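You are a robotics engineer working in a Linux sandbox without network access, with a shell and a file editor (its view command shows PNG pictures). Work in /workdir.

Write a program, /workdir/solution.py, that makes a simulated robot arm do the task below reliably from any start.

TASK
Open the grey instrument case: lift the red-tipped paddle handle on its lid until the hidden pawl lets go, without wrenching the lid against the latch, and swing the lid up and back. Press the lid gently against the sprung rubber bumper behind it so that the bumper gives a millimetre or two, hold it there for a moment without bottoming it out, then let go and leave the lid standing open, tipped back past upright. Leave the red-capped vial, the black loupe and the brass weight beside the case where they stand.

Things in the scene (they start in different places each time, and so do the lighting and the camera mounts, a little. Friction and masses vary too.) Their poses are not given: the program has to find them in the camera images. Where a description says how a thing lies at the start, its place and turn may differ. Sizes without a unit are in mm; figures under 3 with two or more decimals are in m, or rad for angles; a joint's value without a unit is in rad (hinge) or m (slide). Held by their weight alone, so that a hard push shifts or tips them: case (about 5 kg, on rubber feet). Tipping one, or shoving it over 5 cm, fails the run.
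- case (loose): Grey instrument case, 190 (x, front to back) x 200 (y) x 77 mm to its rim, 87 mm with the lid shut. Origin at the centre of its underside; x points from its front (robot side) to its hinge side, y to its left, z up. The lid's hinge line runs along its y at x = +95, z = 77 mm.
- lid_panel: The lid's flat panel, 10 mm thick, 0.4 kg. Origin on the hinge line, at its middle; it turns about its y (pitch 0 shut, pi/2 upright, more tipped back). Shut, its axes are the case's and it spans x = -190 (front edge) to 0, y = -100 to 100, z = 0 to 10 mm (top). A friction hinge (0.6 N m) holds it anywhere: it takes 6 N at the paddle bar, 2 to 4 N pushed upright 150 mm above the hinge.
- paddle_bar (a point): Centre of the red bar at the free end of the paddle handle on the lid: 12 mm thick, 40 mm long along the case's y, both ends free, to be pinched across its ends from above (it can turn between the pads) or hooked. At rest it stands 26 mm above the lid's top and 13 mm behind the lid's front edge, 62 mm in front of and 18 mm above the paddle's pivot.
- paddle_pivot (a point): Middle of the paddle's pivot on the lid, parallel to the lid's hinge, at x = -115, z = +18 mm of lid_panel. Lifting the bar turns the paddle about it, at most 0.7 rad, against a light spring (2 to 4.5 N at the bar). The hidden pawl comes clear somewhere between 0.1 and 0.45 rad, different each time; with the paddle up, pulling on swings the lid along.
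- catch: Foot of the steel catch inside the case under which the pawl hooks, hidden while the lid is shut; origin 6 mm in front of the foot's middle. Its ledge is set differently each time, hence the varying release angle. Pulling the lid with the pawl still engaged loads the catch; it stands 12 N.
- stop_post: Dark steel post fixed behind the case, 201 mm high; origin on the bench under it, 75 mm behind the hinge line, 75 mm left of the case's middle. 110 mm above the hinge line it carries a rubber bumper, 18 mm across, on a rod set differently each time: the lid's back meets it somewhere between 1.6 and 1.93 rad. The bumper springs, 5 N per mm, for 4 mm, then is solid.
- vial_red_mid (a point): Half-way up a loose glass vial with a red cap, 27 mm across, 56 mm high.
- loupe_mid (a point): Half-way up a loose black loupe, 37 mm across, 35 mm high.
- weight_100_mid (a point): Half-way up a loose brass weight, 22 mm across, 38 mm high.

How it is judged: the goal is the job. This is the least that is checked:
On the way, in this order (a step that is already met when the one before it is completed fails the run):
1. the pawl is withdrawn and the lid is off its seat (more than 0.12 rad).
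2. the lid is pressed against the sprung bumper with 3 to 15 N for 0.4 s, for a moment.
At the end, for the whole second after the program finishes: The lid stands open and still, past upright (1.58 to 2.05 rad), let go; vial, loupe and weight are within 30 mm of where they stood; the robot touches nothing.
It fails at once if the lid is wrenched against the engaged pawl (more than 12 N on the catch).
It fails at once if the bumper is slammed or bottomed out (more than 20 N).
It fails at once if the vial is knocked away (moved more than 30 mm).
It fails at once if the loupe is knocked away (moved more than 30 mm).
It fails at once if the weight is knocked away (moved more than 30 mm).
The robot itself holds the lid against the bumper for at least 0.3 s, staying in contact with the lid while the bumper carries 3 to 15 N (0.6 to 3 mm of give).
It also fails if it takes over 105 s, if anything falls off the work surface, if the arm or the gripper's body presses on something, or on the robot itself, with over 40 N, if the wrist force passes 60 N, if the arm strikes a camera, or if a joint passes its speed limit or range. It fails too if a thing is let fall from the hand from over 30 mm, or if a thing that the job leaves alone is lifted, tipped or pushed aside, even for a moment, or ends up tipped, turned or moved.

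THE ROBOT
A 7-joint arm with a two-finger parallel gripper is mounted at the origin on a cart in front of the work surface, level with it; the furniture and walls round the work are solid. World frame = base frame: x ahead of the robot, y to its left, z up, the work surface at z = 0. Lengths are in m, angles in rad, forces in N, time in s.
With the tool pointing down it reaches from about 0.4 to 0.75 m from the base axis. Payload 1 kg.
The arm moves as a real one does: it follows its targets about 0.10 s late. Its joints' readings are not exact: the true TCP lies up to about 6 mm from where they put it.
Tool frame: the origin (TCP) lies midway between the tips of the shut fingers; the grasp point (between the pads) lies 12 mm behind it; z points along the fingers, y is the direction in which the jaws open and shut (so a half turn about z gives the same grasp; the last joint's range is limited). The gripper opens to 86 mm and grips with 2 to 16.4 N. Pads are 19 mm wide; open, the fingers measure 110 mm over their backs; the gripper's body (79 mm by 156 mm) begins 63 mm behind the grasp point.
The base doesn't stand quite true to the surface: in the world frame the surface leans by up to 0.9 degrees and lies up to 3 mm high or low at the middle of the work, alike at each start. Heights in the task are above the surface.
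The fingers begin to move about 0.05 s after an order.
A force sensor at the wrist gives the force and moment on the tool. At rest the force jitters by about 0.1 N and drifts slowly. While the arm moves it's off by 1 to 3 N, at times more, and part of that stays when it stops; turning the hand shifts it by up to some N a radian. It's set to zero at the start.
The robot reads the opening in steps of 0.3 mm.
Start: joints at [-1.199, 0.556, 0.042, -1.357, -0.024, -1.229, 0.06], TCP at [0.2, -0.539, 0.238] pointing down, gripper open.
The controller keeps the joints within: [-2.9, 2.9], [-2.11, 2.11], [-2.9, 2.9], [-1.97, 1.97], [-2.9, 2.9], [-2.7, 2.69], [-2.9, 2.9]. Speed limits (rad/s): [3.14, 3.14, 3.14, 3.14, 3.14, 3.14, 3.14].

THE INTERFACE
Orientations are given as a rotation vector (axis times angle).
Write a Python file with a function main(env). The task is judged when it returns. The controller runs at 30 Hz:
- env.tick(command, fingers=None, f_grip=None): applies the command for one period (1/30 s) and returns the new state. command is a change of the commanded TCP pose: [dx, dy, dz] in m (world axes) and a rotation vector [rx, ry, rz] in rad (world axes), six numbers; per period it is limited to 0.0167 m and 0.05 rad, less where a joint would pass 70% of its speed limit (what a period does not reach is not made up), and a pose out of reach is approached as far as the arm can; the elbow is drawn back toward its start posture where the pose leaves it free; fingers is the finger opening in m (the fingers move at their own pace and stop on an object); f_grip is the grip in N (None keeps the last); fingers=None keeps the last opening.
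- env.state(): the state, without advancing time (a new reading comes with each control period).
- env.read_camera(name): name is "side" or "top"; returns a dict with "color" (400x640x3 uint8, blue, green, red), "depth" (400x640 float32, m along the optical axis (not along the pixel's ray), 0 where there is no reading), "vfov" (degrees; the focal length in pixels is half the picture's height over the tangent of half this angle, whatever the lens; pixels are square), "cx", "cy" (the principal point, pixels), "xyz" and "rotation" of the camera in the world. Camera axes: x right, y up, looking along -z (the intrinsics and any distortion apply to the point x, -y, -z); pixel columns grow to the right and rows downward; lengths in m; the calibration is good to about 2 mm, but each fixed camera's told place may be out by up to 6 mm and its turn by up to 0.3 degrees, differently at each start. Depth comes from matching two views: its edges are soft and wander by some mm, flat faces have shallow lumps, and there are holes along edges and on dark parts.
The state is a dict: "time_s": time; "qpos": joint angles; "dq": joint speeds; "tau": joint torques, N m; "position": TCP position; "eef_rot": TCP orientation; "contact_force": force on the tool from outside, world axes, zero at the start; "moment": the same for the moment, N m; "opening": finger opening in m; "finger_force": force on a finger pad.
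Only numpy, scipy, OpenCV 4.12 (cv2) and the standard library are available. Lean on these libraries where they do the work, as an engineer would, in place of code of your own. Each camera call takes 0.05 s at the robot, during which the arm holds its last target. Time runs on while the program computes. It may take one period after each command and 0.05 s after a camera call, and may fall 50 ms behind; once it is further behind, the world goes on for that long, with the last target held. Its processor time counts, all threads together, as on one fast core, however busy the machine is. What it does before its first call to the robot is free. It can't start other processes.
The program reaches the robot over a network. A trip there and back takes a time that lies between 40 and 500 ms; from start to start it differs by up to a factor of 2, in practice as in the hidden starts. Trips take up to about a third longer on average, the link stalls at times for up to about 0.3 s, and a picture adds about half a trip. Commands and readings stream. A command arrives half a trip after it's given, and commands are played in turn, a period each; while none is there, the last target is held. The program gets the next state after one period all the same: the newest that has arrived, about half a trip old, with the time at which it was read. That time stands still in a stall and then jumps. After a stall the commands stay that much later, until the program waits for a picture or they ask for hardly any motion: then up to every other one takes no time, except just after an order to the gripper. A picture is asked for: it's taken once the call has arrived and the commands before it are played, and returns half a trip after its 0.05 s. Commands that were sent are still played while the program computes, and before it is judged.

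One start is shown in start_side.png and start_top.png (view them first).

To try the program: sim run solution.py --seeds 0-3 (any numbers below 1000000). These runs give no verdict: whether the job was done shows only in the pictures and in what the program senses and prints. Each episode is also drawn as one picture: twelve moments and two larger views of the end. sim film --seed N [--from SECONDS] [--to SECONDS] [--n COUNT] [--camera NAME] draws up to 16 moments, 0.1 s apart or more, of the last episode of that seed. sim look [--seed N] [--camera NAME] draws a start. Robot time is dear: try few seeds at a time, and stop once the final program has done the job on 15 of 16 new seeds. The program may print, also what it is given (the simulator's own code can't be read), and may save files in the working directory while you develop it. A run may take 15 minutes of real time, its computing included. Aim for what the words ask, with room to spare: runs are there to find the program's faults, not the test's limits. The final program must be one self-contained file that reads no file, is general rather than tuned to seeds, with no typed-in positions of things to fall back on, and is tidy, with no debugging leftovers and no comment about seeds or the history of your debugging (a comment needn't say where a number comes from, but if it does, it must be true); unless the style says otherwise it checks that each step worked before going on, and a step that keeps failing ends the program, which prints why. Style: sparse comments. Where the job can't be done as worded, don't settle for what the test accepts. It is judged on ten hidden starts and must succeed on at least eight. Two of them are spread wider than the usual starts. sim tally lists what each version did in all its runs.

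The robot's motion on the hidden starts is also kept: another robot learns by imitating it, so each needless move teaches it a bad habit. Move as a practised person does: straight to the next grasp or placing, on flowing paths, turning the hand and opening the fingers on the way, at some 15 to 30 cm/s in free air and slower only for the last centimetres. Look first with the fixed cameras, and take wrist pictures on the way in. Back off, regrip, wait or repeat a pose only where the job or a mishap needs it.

View /workdir/start_side.png

View /workdir/start_top.png

```bash
cd /workdir; ls -la; sim --help; sim run --help; sim film --help; sim look --help; nproc; python3 -c "import cv2,scipy,numpy;print(cv2.__version__,scipy.__version__,numpy.__version__)"; python3 -c "import matplotlib"
```

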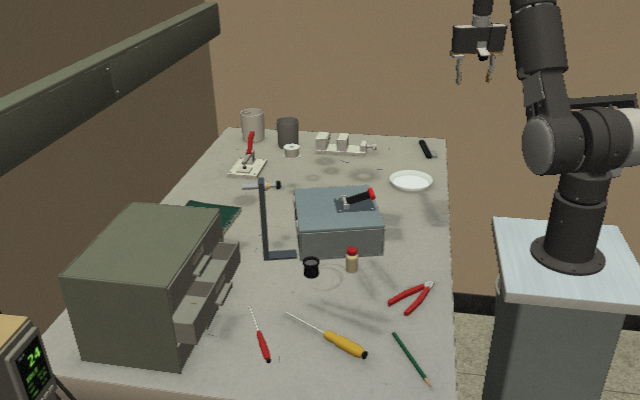

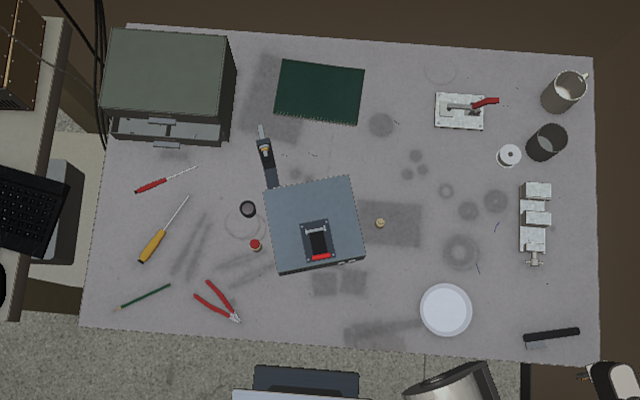

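```text
total 708
drwxr-xr-x  3 agent agent   4096 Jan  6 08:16 .
drwxr-xr-x 23 root  root    4096 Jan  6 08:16 ..
drwxr-xr-x  2 agent agent   4096 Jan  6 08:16 pics
-rw-r--r--  1 agent agent 385610 Jan  1  1970 start_side.png
-rw-r--r--  1 agent agent 321876 Jan  1  1970 start_top.png
usage: sim [-h] {run,look,film,tally} ...

positional arguments:
  {run,look,film,tally}

options:
  -h, --help            show this help message and exit
usage: sim run [-h] [--seeds SEEDS] [--film] program

positional arguments:
  program

options:
  -h, --help     show this help message and exit
  --seeds SEEDS
  --film
usage: sim film [-h] [--seed SEED] [--from START] [--to STOP] [--n N]
                [--camera CAMERA]

options:
  -h, --help       show this help message and exit
  --seed SEED
  --from START
  --to STOP
  --n N
  --camera CAMERA
usage: sim look [-h] [--seed SEED] [--camera CAMERA]

options:
  -h, --help       show this help message and exit
  --seed SEED
  --camera CAMERA
4
4.12.0 1.16.1 2.3.5
Traceback (most recent call last):
  File "<string>", line 1, in <module>
    import matplotlib
ModuleNotFoundError: No module named 'matplotlib'
```

```bash
cd /workdir; mkdir -p data; cat > probe.py <<'E'
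import numpy as np, pickle, time, os
def main(env):
    s=env.state(); print(s)
    d={'s':s}
    for n in ('top','side'):
        d[n]=[env.read_camera(n)]
        print(env.state()['time_s'])
    for n in ('top','side'):
        d[n].append(env.read_camera(n))
    print({k:v for k,v in d['top'][0].items() if k not in('color','depth')})
    print({k:v for k,v in d['side'][0].items() if k not in('color','depth')})
    pickle.dump(d,open('data/p%d.pkl'%(time.time()*1000),'wb'))
E
sim run probe.py --seeds 0-5; ls data pics
```

```text
seed 0: ran (2.54 s)
  peaks (forces smoothed over 0.04 s; joint_speed as a share of its limit): {'wrist_N': 0.21, 'joint_speed': 0.0}
  printed:
    {'time_s': 0.0, 'qpos': array([-1.19977349,  0.55587044,  0.04340182, -1.3654634 , -0.02171886,
           -1.22928863,  0.06030681]), 'dq': array([-6.85186691e-03, -1.89897147e-03, -4.92035939e-03, -3.87701582e-04,
            2.13301670e-05,  3.89213803e-03,  6.96114382e-04]), 'tau': array([ 2.53888171e-01, -4.00870207e+01, -1.57678619e+00,  9.01578263e+00,
           -6.14376382e-01, -8.85807326e-02,  3.00866673e-02]), 'position': array([ 0.19929662, -0.53551827,  0.23547617]), 'eef_rot': array([-2.57342322,  1.79047999,  0.00935672]), 'contact_force': array([0., 0., 0.]), 'moment': array([-0.00259733, -0.00168005, -0.0039068 ]), 'finger_force': 0.0, 'opening': 0.08568}
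    0.2167
    0.5417
    {'vfov': 36.839054880984534, 'cx': 316.80534875013444, 'cy': 202.91626306296058, 'xyz': array([0.31240601, 0.01775389, 1.38245035]), 'rotation': array([ 0.14717699, -0.16181417, -1.56896509])}
    {'vfov': 39.022307145417486, 'cx': 316.108274993968, 'cy': 197.58555528225236, 'xyz': array([0.32857655, 1.14636352, 0.69204696]), 'rotation': array([ 0.15149327, -1.56422008, -2.54069269])}
seed 1: ran (2.62 s)
  peaks (forces smoothed over 0.04 s; joint_speed as a share of its limit): {'wrist_N': 0.21, 'joint_speed': 0.0}
  printed:
    {'time_s': 0.0, 'qpos': array([-1.19976916,  0.5558744 ,  0.04339579, -1.3654677 , -0.02171763,
           -1.22927719,  0.06029826]), 'dq': array([-0.00637074, -0.00067707,  0.00135692,  0.00245864,  0.00043434,
            0.0013947 ,  0.00163874]), 'tau': array([ 2.58257765e-01, -4.00545068e+01, -1.56115556e+00,  9.05448683e+00,
           -5.85413384e-01, -7.60931048e-02,  2.95775866e-02]), 'position': array([ 0.19929685, -0.53551923,  0.23547274]), 'eef_rot': array([-2.5734324 ,  1.79047225,  0.00935411]), 'contact_force': array([0., 0., 0.]), 'moment': array([ 0.00385526, -0.00882067,  0.00260968]), 'finger_force': 0.0, 'opening': 0.08568}
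    0.2333
    0.5667
    {'vfov': 36.839054880984534, 'cx': 316.80534875013444, 'cy': 202.91626306296058, 'xyz': array([0.31215646, 0.0070283 , 1.37805235]), 'rotation': array([ 0.12542197, -0.14579791, -1.58447928])}
    {'vfov': 39.022307145417486, 'cx': 316.108274993968, 'cy': 197.58555528225236, 'xyz': array([0.34629312, 1.15153739, 0.71510702]), 'rotation': array([ 0.13008162, -1.54741104, -2.56463017])}
seed 2: ran (2.18 s)
  peaks (forces smoothed over 0.04 s; joint_speed as a share of its limit): {'wrist_N': 0.21, 'joint_speed': 0.0}
  printed:
    {'time_s': 0.0, 'qpos': array([-1.19976334,  0.55587455,  0.04339857, -1.3654638 , -0.02172234,
           -1.22927372,  0.06030114]), 'dq': array([-1.51066374e-03,  6.35673497e-04, -2.23728422e-04, -2.78635452e-03,
            2.81720323e-05, -2.84110832e-04,  6.21685995e-04]), 'tau': array([ 2.53301607e-01, -4.00843509e+01, -1.60975020e+00,  9.01542798e+00,
           -6.05468843e-01, -8.63740583e-02, -5.08229068e-03]), 'position': array([ 0.19930122, -0.53552093,  0.23547398]), 'eef_rot': array([-2.57344376,  1.79046713,  0.00934686]), 'contact_force': array([0., 0., 0.]), 'moment': array([ 0.00097094,  0.00506543, -0.00275882]), 'finger_force': 0.0, 'opening': 0.08568}
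    0.1583
    0.3917
    {'vfov': 36.839054880984534, 'cx': 316.80534875013444, 'cy': 202.91626306296058, 'xyz': array([ 2.98596359e-01, -2.68243489e-04,  1.40705891e+00]), 'rotation': array([ 0.14932409, -0.15291201, -1.59443155])}
    {'vfov': 39.022307145417486, 'cx': 316.108274993968, 'cy': 197.58555528225236, 'xyz': array([0.35134371, 1.14644607, 0.71020466]), 'rotation': array([ 0.16281782, -1.54488003, -2.557291  ])}
seed 3: ran (2.78 s)
  peaks (forces smoothed over 0.04 s; joint_speed as a share of its limit): {'wrist_N': 0.21, 'joint_speed': 0.0}
  printed:
    {'time_s': 0.0, 'qpos': array([-1.19976753,  0.55587377,  0.04339425, -1.36546429, -0.02171181,
           -1.22927947,  0.0603025 ]), 'dq': array([-0.0032281 ,  0.00128503, -0.00284478, -0.00202029, -0.00156586,
           -0.00310467,  0.00019262]), 'tau': array([ 2.86311723e-01, -4.00704663e+01, -1.59277504e+00,  8.98573454e+00,
           -6.06314146e-01, -6.75021563e-02,  3.63633832e-02]), 'position': array([ 0.19929874, -0.53551903,  0.23547406]), 'eef_rot': array([-2.57342459,  1.79047822,  0.00934806]), 'contact_force': array([0., 0., 0.]), 'moment': array([-0.00256585, -0.00356699, -0.00545455]), 'finger_force': 0.0, 'opening': 0.08568}
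    0.2583
    0.6417
    {'vfov': 36.839054880984534, 'cx': 316.80534875013444, 'cy': 202.91626306296058, 'xyz': array([ 3.13816916e-01, -7.34752275e-04,  1.40189090e+00]), 'rotation': array([ 0.13785107, -0.144031  , -1.57821712])}
    {'vfov': 39.022307145417486, 'cx': 316.108274993968, 'cy': 197.58555528225236, 'xyz': array([0.32827759, 1.14396391, 0.70705446]), 'rotation': array([ 0.12544556, -1.51851317, -2.51298824])}
seed 4: ran (2.28 s)
  peaks (forces smoothed over 0.04 s; joint_speed as a share of its limit): {'wrist_N': 0.21, 'joint_speed': 0.0}
  printed:
    {'time_s': 0.0, 'qpos': array([-1.19976814,  0.55587458,  0.04339735, -1.36546082, -0.02171673,
           -1.22927976,  0.06029312]), 'dq': array([-0.00451296, -0.00199741, -0.00370598,  0.00038827, -0.00030397,
           -0.00176182,  0.00018409]), 'tau': array([ 2.64969796e-01, -4.01106645e+01, -1.60465668e+00,  9.02139065e+00,
           -6.21105137e-01, -4.35701285e-02, -1.29587866e-02]), 'position': array([ 0.19929922, -0.53552074,  0.23547478]), 'eef_rot': array([-2.57343935,  1.79046364,  0.0093472 ]), 'contact_force': array([0., 0., 0.]), 'moment': array([ 0.01013137, -0.00727677,  0.01087993]), 'finger_force': 0.0, 'opening': 0.08568}
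    0.1833
    0.4333
    {'vfov': 36.839054880984534, 'cx': 316.80534875013444, 'cy': 202.91626306296058, 'xyz': array([0.31402063, 0.0061988 , 1.37457442]), 'rotation': array([ 0.15182948, -0.16545437, -1.63801872])}
    {'vfov': 39.022307145417486, 'cx': 316.108274993968, 'cy': 197.58555528225236, 'xyz': array([0.33626507, 1.1528278 , 0.71627675]), 'rotation': array([ 0.12384282, -1.54275607, -2.50460325])}
seed 5: ran (2.36 s)
  peaks (forces smoothed over 0.04 s; joint_speed as a share of its limit): {'wrist_N': 0.21, 'joint_speed': 0.0}
  printed:
    {'time_s': 0.0, 'qpos': array([-1.19976721,  0.55587   ,  0.04339622, -1.36547089, -0.02171591,
           -1.2292852 ,  0.06029181]), 'dq': array([-0.00517547, -0.00345286, -0.00119496, -0.00043899, -0.00011559,
           -0.00525244, -0.00172352]), 'tau': array([  0.27853128, -40.11856162,  -1.57485715,   8.97076857,
            -0.62697235,  -0.09444884,   0.04335511]), 'position': array([ 0.19929712, -0.53551523,  0.23547414]), 'eef_rot': array([-2.57343571,  1.79045875,  0.00936178]), 'contact_force': array([0., 0., 0.]), 'moment': array([-0.00085622,  0.00229182,  0.00367382]), 'finger_force': 0.0, 'opening': 0.08568}
    0.1917
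    0.4583
    {'vfov': 36.839054880984534, 'cx': 316.80534875013444, 'cy': 202.91626306296058, 'xyz': array([0.28759155, 0.00601247, 1.40613011]), 'rotation': array([ 0.15553129, -0.1687936 , -1.6017348 ])}
    {'vfov': 39.022307145417486, 'cx': 316.108274993968, 'cy': 197.58555528225236, 'xyz': array([0.35816606, 1.14205182, 0.69998733]), 'rotation': array([ 0.14202077, -1.5458336 , -2.57639437])}
6 run
data:
p1799223444456.pkl
p1799223444613.pkl
p1799223444686.pkl
p1799223444783.pkl
p1799223448706.pkl
p1799223448719.pkl

pics:
```

```bash
cd /workdir; cat > v.py <<'E'
import numpy as np,pickle,glob,cv2
from scipy.spatial.transform import Rotation as Ro
def cloud(c):
    h,w=c['depth'].shape;f=h/2/np.tan(np.radians(c['vfov'])/2)
    u,v=np.meshgrid(np.arange(w),np.arange(h));d=c['depth']
    P=np.stack([(u-c['cx'])/f*d,-(v-c['cy'])/f*d,-d],-1)
    return P@Ro.from_rotvec(c['rotation']).as_matrix().T+c['xyz']
def proj(c,p):
    f=200/np.tan(np.radians(c['vfov'])/2)
    q=(np.array(p)-c['xyz'])@Ro.from_rotvec(c['rotation']).as_matrix()
    return np.stack([c['cx']+f*q[...,0]/-q[...,2],c['cy']-f*q[...,1]/-q[...,2]],-1)
if __name__=='__main__':
  fs=sorted(glob.glob('data/p*.pkl'))
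  full=[]
  for n in('top','side'):
    rows=[]
    for f in fs:
        d=pickle.load(open(f,'rb'));c=d[n][0]
        P=cloud(c);z=cv2.applyColorMap(np.clip((P[...,2]+.02)/.16*255,0,255).astype('u1'),cv2.COLORMAP_TURBO);z[c['depth']==0]=0
        u,v=proj(c,[.57,0,.08]).astype(int)
        sl=np.s_[v-110:v+90,u-110:u+110]
        rows.append(cv2.resize(np.hstack([c['color'][sl],z[sl]]),None,fx=2,fy=2,interpolation=cv2.INTER_NEAREST))
    cv2.imwrite(f'pics/{n}.png',np.vstack([np.hstack(rows[i:i+2]) for i in(0,2,4)]))
E
python3 v.py
```

View /workdir/pics/top.png

View /workdir/pics/side.png

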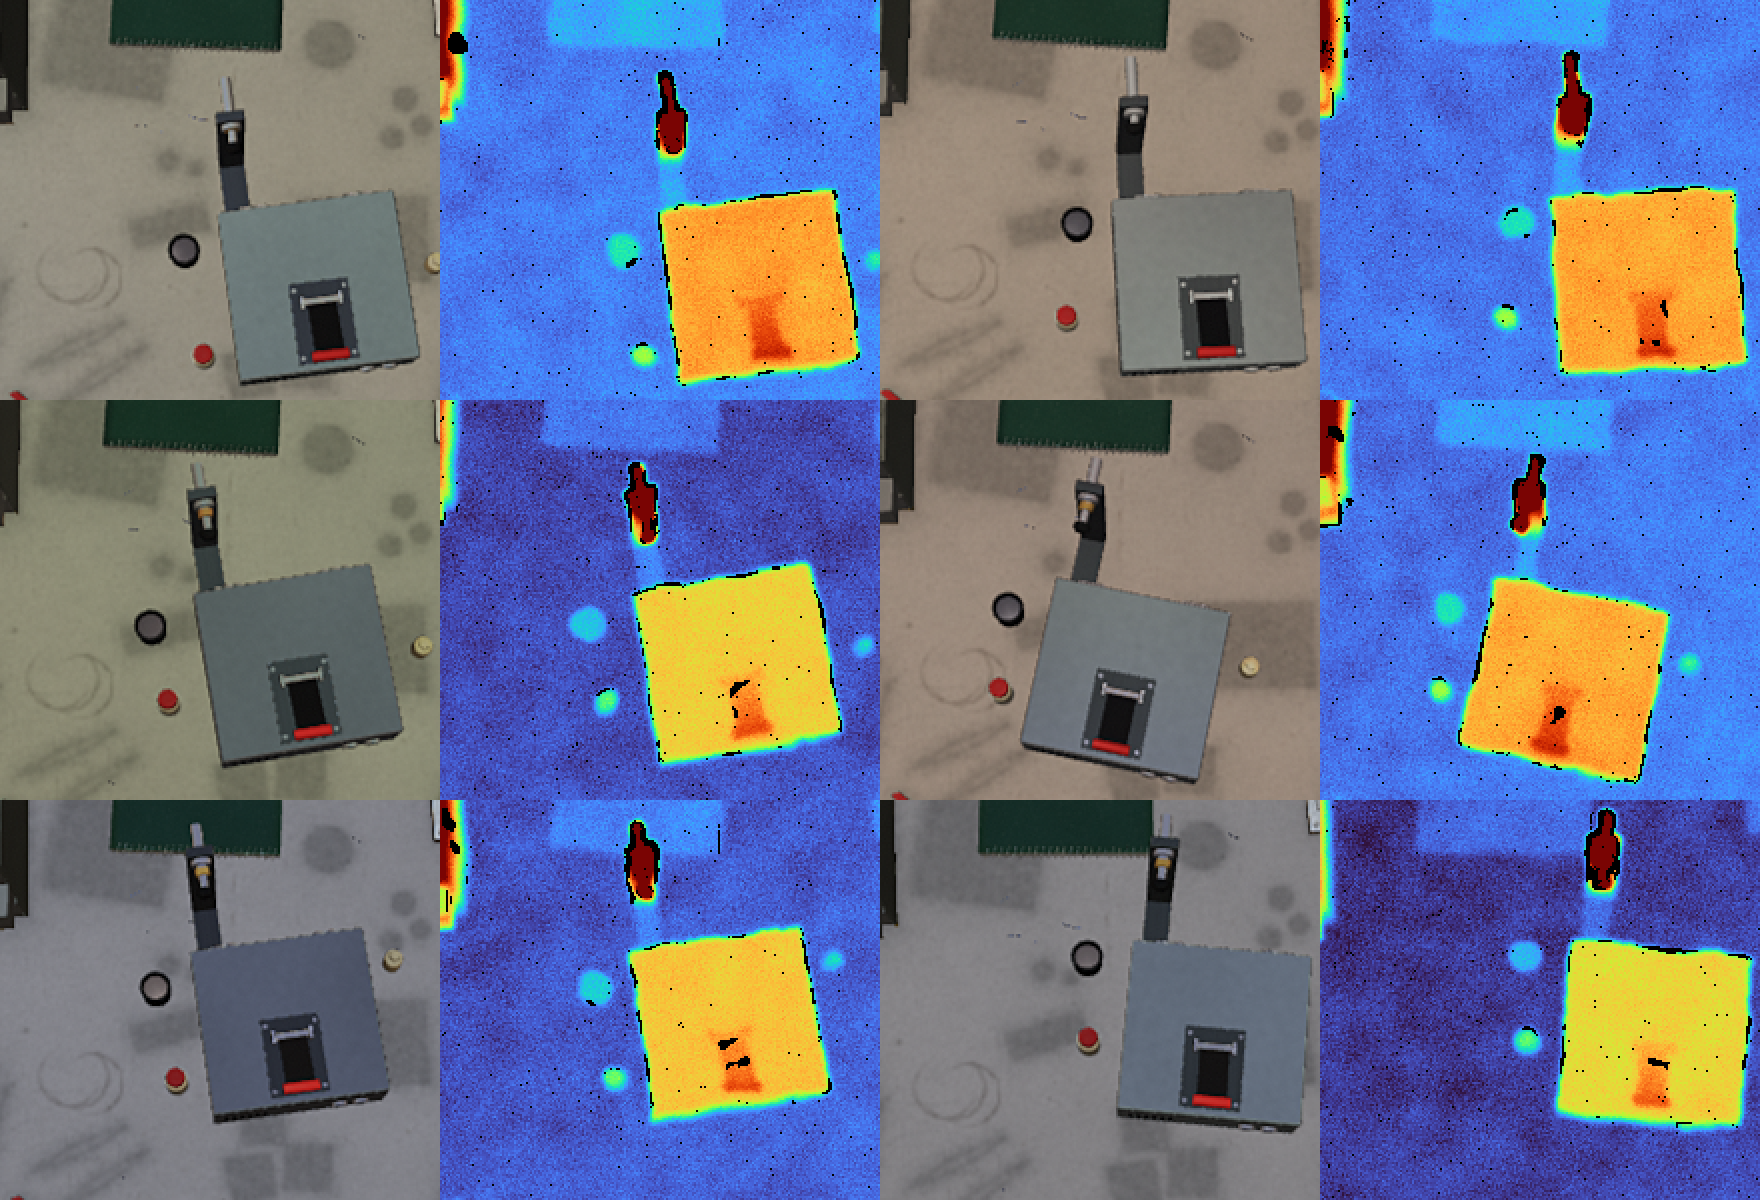

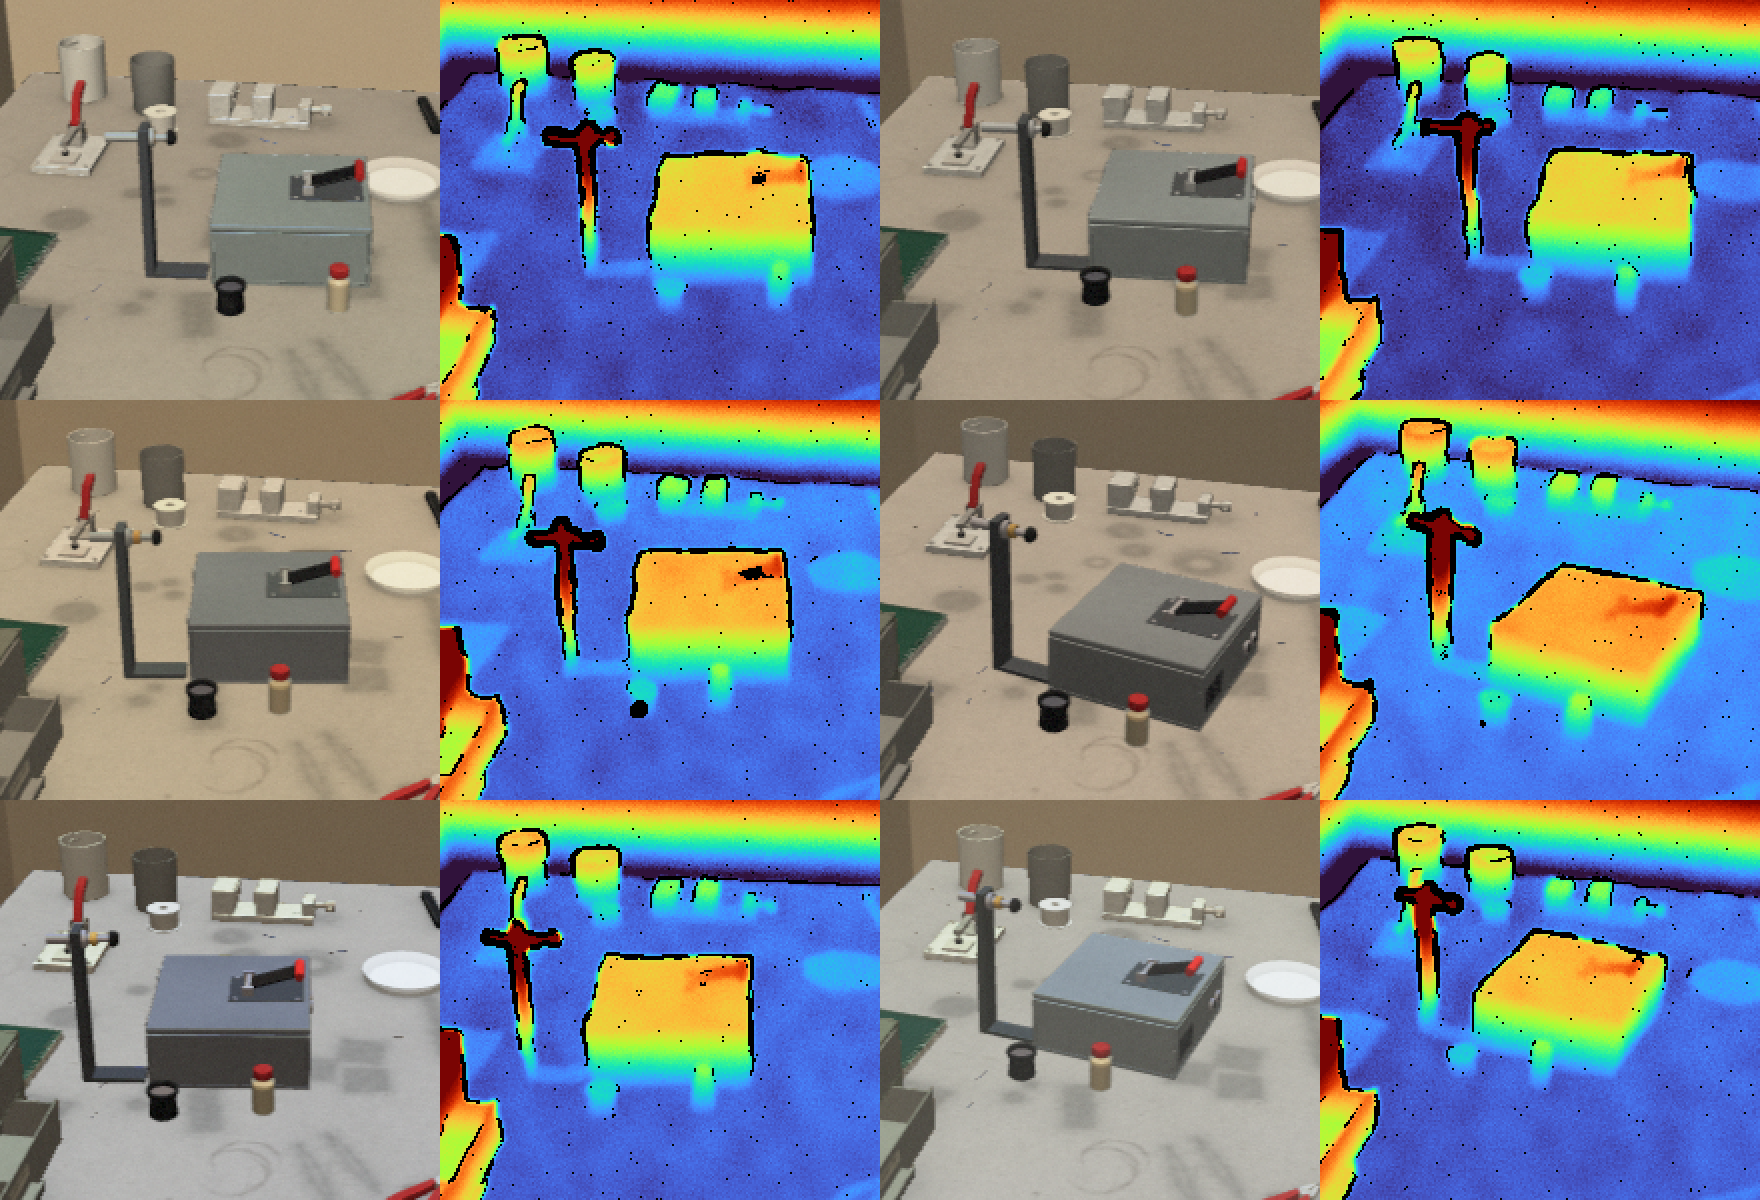

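```bash
cd /workdir; cat > perc.py <<'E'
import cv2
import numpy as np
from scipy import ndimage, optimize
from scipy.spatial.transform import Rotation

LID_TOP = 0.087
LID_HALF = np.array([0.095, 0.100])
HINGE = np.array([0.095, 0.0, 0.077])
BAR = np.array([-0.082, 0.0, 0.113])


class Failure(Exception):
    pass


def unit(v):
    return v / np.linalg.norm(v)


class View:
    """One colour and depth picture with its points in the world."""

    def __init__(self, shot):
        self.color = shot["color"].astype(np.float32)
        self.depth = shot["depth"]
        self.origin = np.asarray(shot["xyz"], float)
        self.rot = Rotation.from_rotvec(shot["rotation"]).as_matrix()
        self.centre = np.array([shot["cx"], shot["cy"]])
        rows, cols = self.depth.shape
        self.focal = rows / 2 / np.tan(np.radians(shot["vfov"]) / 2)
        self.valid = self.depth > 0
        pixels = np.stack(np.meshgrid(np.arange(cols), np.arange(rows)), -1)
        self.points = self.origin + self.rays(pixels) * self.depth[..., None]

    def rays(self, pixels):
        xy = (pixels - self.centre) / self.focal * [1, -1]
        return np.concatenate([xy, -np.ones_like(xy[..., :1])], -1) @ self.rot.T

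    def project(self, points):
        p = (points - self.origin) @ self.rot
        return self.centre + self.focal * p[..., :2] * [1, -1] / -p[..., 2:]

    def sample(self, image, points):
        uv = self.project(points)
        return ndimage.map_coordinates(image, [uv[..., 1], uv[..., 0]], order=1, mode="nearest")

    def redness(self):
        b, g, r = cv2.split(self.color)
        return (r - np.maximum(g, b)) / (r + 20)


class Frame:
    def __init__(self, origin, rot):
        self.origin, self.rot = origin, rot

    def world(self, p):
        return self.origin + np.asarray(p) @ self.rot.T

    def local(self, p):
        return (p - self.origin) @ self.rot


def upright(normal, heading):
    y = unit(np.cross(normal, heading))
    return np.column_stack([np.cross(y, normal), y, normal])


def find_bench(view):
    p = view.points[::3, ::3][view.valid[::3, ::3]]
    p = p[(p[:, 0] > 0.3) & (p[:, 0] < 0.9) & (abs(p[:, 1]) < 0.45) & (abs(p[:, 2]) < 0.035)]
    if len(p) < 500:
        raise Failure("the bench is not in view")
    design = np.column_stack([p[:, :2], np.ones(len(p))])
    fit = np.array([0, 0, np.median(p[:, 2])])
    for band in (0.012, 0.006, 0.004, 0.003):
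        near = abs(design @ fit - p[:, 2]) < band
        fit = np.linalg.lstsq(design[near], p[near, 2], rcond=None)[0]
    return Frame(np.array([0, 0, fit[2]]), upright(unit(np.array([-fit[0], -fit[1], 1])), [1, 0, 0]))


def find_case(view):
    bench = find_bench(view)
    p = bench.local(view.points)
    level = view.valid & (abs(p[..., 2] - LID_TOP) < 0.010)
    level = cv2.morphologyEx(level.astype(np.uint8), cv2.MORPH_OPEN, np.ones((3, 3), np.uint8))
    red = (view.redness() > 0.35) & view.valid & (abs(p[..., 2] - BAR[2]) < 0.025)
    count, labels, stats, _ = cv2.connectedComponentsWithStats(level)
    for k in np.flatnonzero(stats[1:, cv2.CC_STAT_AREA] > 800) + 1:
        lid = p[labels == k]
        mid, size, turn = cv2.minAreaRect(lid[:, :2].astype(np.float32))
        bar = p[red][:, :2] - mid
        bar = bar[np.linalg.norm(bar, axis=1) < 0.115]
        if max(abs(np.array(size) - 0.195)) > 0.03 or len(bar) < 8:
            continue
        yaws = np.radians(turn) + np.arange(4) * np.pi / 2
        headings = np.column_stack([np.cos(yaws), np.sin(yaws), np.zeros(4)])
        heading = headings[np.argmin(headings[:, :2] @ np.median(bar, 0))]
        origin = bench.world([*mid, np.median(lid[:, 2]) - LID_TOP])
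        return Frame(origin, upright(bench.rot[:, 2], bench.rot @ heading))
    raise Failure("no shut case with a red bar is in view")


def fit_outline(view, case):
    """Slide and turn the case until the lid's outline lies on the picture's edges."""
    smooth = cv2.GaussianBlur(view.color, (0, 0), 0.6)
    along = np.linspace(-0.85, 0.85, 40)
    across = np.arange(-0.008, 0.00801, 0.0005)
    for _ in range(2):
        rows, gaps = [], []
        for axis, sign in ((0, -1), (0, 1), (1, -1), (1, 1)):
            edge = np.full((len(along), 3), LID_TOP)
            edge[:, axis] = sign * LID_HALF[axis]
            edge[:, 1 - axis] = along * LID_HALF[1 - axis]
            out = sign * np.eye(3)[axis]
            strip = case.world(edge[:, None] + across[:, None] * out)
            colour = np.stack([view.sample(smooth[..., c], strip) for c in range(3)], -1)
            slope = np.linalg.norm(np.gradient(colour, axis=1), axis=-1)
            slope = ndimage.gaussian_filter(slope, (1.5, 1.5))
            gaps.append(across[slope.argmax(1)])
            rows.append(np.column_stack([np.tile(out[:2], (len(edge), 1)), np.cross(edge, out)[:, 2]]))
        a, b = np.vstack(rows), np.concatenate(gaps)
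        dx, dy, turn = optimize.least_squares(lambda x: a @ x - b, np.zeros(3), loss="cauchy", f_scale=0.001).x
        case = Frame(case.world([dx, dy, 0]), case.rot @ Rotation.from_euler("z", turn).as_matrix())
    return case, [np.median(g)*1000 for g in gaps]


def find_bar(view, case):
    p = case.local(view.points)
    near = cv2.dilate((np.linalg.norm(p - BAR, axis=-1) < 0.035).astype(np.uint8), np.ones((5, 5), np.uint8))
    weight = np.clip(view.redness() - 0.25, 0, 0.25) * near
    if np.count_nonzero(weight) < 8:
        raise Failure("the red bar is not in view")
    ray = view.rays(np.array(ndimage.center_of_mass(weight)[::-1])) @ case.rot
    eye = case.local(view.origin)
    return eye + ray * (BAR[2] - eye[2]) / ray[2]
E
cat > t1.py <<'E'
from perc import *
import pickle,glob,time
np.set_printoptions(precision=1,suppress=True,linewidth=200)
ims=[]
for f in sorted(glob.glob('data/p*.pkl')):
    d=pickle.load(open(f,'rb'));print(f)
    for n in('top','side'):
      for i in (0,1):
        t=time.time()
        v=View(d[n][i]);c0=find_case(v);c,g=fit_outline(v,c0);b=find_bench(v)
        yaw=lambda c:np.degrees(np.arctan2(c.rot[1,0],c.rot[0,0]))
        print(n,c0.origin*1e3,'%.2f'%yaw(c0),c.origin*1e3,'%.2f'%yaw(c),np.array(g),'n',c.rot[:2,2]*1e3,'h %.1f'%(b.local(c.origin)[2]*1e3),'bar',(find_bar(v,c)-BAR)*1e3,'%.3f'%(time.time()-t))
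    X,Z=np.meshgrid(np.arange(-.02,.14,.0004),np.arange(.15,.07,-.0004))
    P=c.world(HINGE+np.stack([X,X*0+.075,Z],-1))
    im=np.stack([v.sample(v.color[...,k],P) for k in range(3)],-1).astype('u1').copy()
    for x in (0,.025,.05,.075): cv2.line(im,(int((x+.02)/.0004),0),(int((x+.02)/.0004),40),(0,255,0))
    cv2.line(im,(0,100),(50,100),(0,255,0))
    ims.append(im)
cv2.imwrite('pics/b.png',np.vstack([np.hstack(ims[:3]),np.hstack(ims[3:6])]))
E
python3 t1.py
```

View /workdir/pics/b.png

```text
data/p1799223444456.pkl
top [ 496.3 -106.3    6. ] 4.87 [ 495.9 -102.9    6. ] 6.32 [ 6.   0.  -0.5  0. ] n [3.2 6.1] h -0.4 bar [-0.2 -1.3 -0. ] 0.079
top [ 495.3 -104.5    5.7] 4.79 [ 496.  -102.9    5.6] 6.27 [5.8 0.3 0.  0. ] n [3.2 6.3] h -0.6 bar [-0.3 -1.4 -0. ] 0.051
side [ 498.9 -103.9   -5.1] 6.25 [498.9 -94.3  -5.1] 6.08 [0.5 0.5 0.8 2.5] n [2.8 4.1] h 0.1 bar [-0.3 -2.7 -0. ] 0.047
side [ 498.9 -104.6   -5.8] 6.05 [498.9 -95.6  -5.8] 6.22 [0.5 0.5 1.8 2. ] n [1.8 4.4] h -0.5 bar [-0.2 -2.6 -0. ] 0.055
data/p1799223444613.pkl
top [ 506.1 -116.4    4.9] 2.54 [ 504.9 -114.3    4.9] 2.89 [0. 0. 0. 0.] n [6.3 6.8] h 0.3 bar [-0.3 -1.9 -0. ] 0.052
top [ 504.9 -116.6    4.9] 3.23 [ 505.  -114.4    4.9] 2.94 [0. 0. 0. 0.] n [5.  7.1] h 0.2 bar [-0.2 -1.9 -0. ] 0.044
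side [ 500.6 -117.    -7.8] 3.30 [ 499.9 -113.    -7.8] 3.11 [1.8 0.5 0.5 0. ] n [8.6 5.4] h -0.2 bar [ 0.8 -2.7 -0. ] 0.048
side [ 501.2 -115.6   -8.5] 4.99 [ 500.2 -114.5   -8.5] 2.83 [2.  0.5 0.5 0. ] n [9.8 6.4] h -1.1 bar [ 0.6 -2.4 -0. ] 0.045
data/p1799223444686.pkl
top [525.6 -83.9  -5.9] 7.81 [524.6 -81.6  -5.9] 9.00 [7.  0.3 2.  0.5] n [5.8 4.3] h -0.1 bar [-0.3 -1.7 -0. ] 0.046
top [526.2 -83.8  -5.7] 8.63 [524.7 -82.9  -5.7] 8.76 [7.  0.  0.5 2. ] n [6.2 3.8] h 0.1 bar [-0.3 -0.7 -0. ] 0.047
side [524.9 -95.4   1.7] 8.30 [525.3 -87.8   1.6] 8.92 [0.  0.  0.5 0. ] n [5.8 8.2] h 0.5 bar [ 0.6 -2.5  0. ] 0.047
side [524.2 -93.9   1.2] 7.89 [525.3 -88.9   1.1] 8.83 [0. 0. 1. 0.] n [7.  8.9] h -0.2 bar [ 0.6 -2.5 -0. ] 0.049
data/p1799223444783.pkl
top [507.  -27.3   4. ] -12.65 [506.5 -26.6   4. ] -12.05 [ 3.  0. -1.  0.] n [ 5.2 11.4] h -0.1 bar [ 0.1 -0.1 -0. ] 0.044
top [507.5 -25.9   3.9] -11.76 [506.6 -26.6   3.9] -12.03 [ 3.  0. -1.  0.] n [ 5.3 11.6] h -0.4 bar [ 0.  -0.1 -0. ] 0.045
side [504.2 -23.1   5.8] -14.08 [505.6 -21.4   5.7] -12.83 [-0.5 -0.5  0.  -0.5] n [ 4.2 14.1] h -1.6 bar [ 1.1 -2.3 -0. ] 0.045
side [504.6 -22.1   6.2] -11.18 [505.3 -20.5   6.2] -12.89 [-0.5 -0.5 -0.5  0. ] n [ 5.8 13.5] h -0.9 bar [ 1.  -2.1 -0. ] 0.045
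data/p1799223448706.pkl
top [569.9 -76.5  -2.9] 6.77 [568.4 -76.5  -2.9] 6.06 [0.  0.  1.  0.5] n [4.1 7.2] h -0.1 bar [ 0.6 -1.  -0. ] 0.045
top [569.8 -77.7  -3.4] 6.63 [568.5 -76.6  -3.4] 6.03 [0.  0.  0.5 1. ] n [3.7 7.5] h -0.6 bar [ 0.6 -1.  -0. ] 0.046
side [570.3 -75.6  -1.8] 6.49 [568.8 -72.8  -1.9] 7.24 [ 0.   0.5 -1.  -0.5] n [5.4 5.9] h -1.1 bar [ 0.6 -3.2 -0. ] 0.047
side [570.9 -74.7  -0.8] 6.06 [568.8 -70.7  -0.8] 7.30 [-6.   0.5 -1.  -0.5] n [4.2 5.4] h 0.1 bar [ 0.6 -3.3 -0. ] 0.048
data/p1799223448719.pkl
top [ 553.  -125.2   -8.7] -8.97 [ 551.9 -123.5   -8.7] -9.66 [0.5 1.  0.3 0. ] n [5.2 6.2] h 0.2 bar [ 0.5 -1.6 -0. ] 0.047
top [ 552.1 -125.7   -9.1] -9.40 [ 551.9 -123.6   -9.2] -9.69 [0.  1.  0.5 0. ] n [6.4 6.3] h -0.2 bar [ 0.4 -1.6 -0. ] 0.044
side [ 556.9 -133.6   -1.1] -8.13 [ 557.3 -124.9   -1.1] -9.13 [-1.7 -0.2 -0.5  1. ] n [7.9 7.2] h 0.4 bar [ 2.  -0.6 -0. ] 0.047
side [ 558.8 -132.6   -1.6] -9.05 [ 557.5 -125.8   -1.7] -9.13 [-1.5 -0.5  0.   0. ] n [7.6 7.3] h -0.4 bar [ 2.3 -2.7 -0. ] 0.044
```

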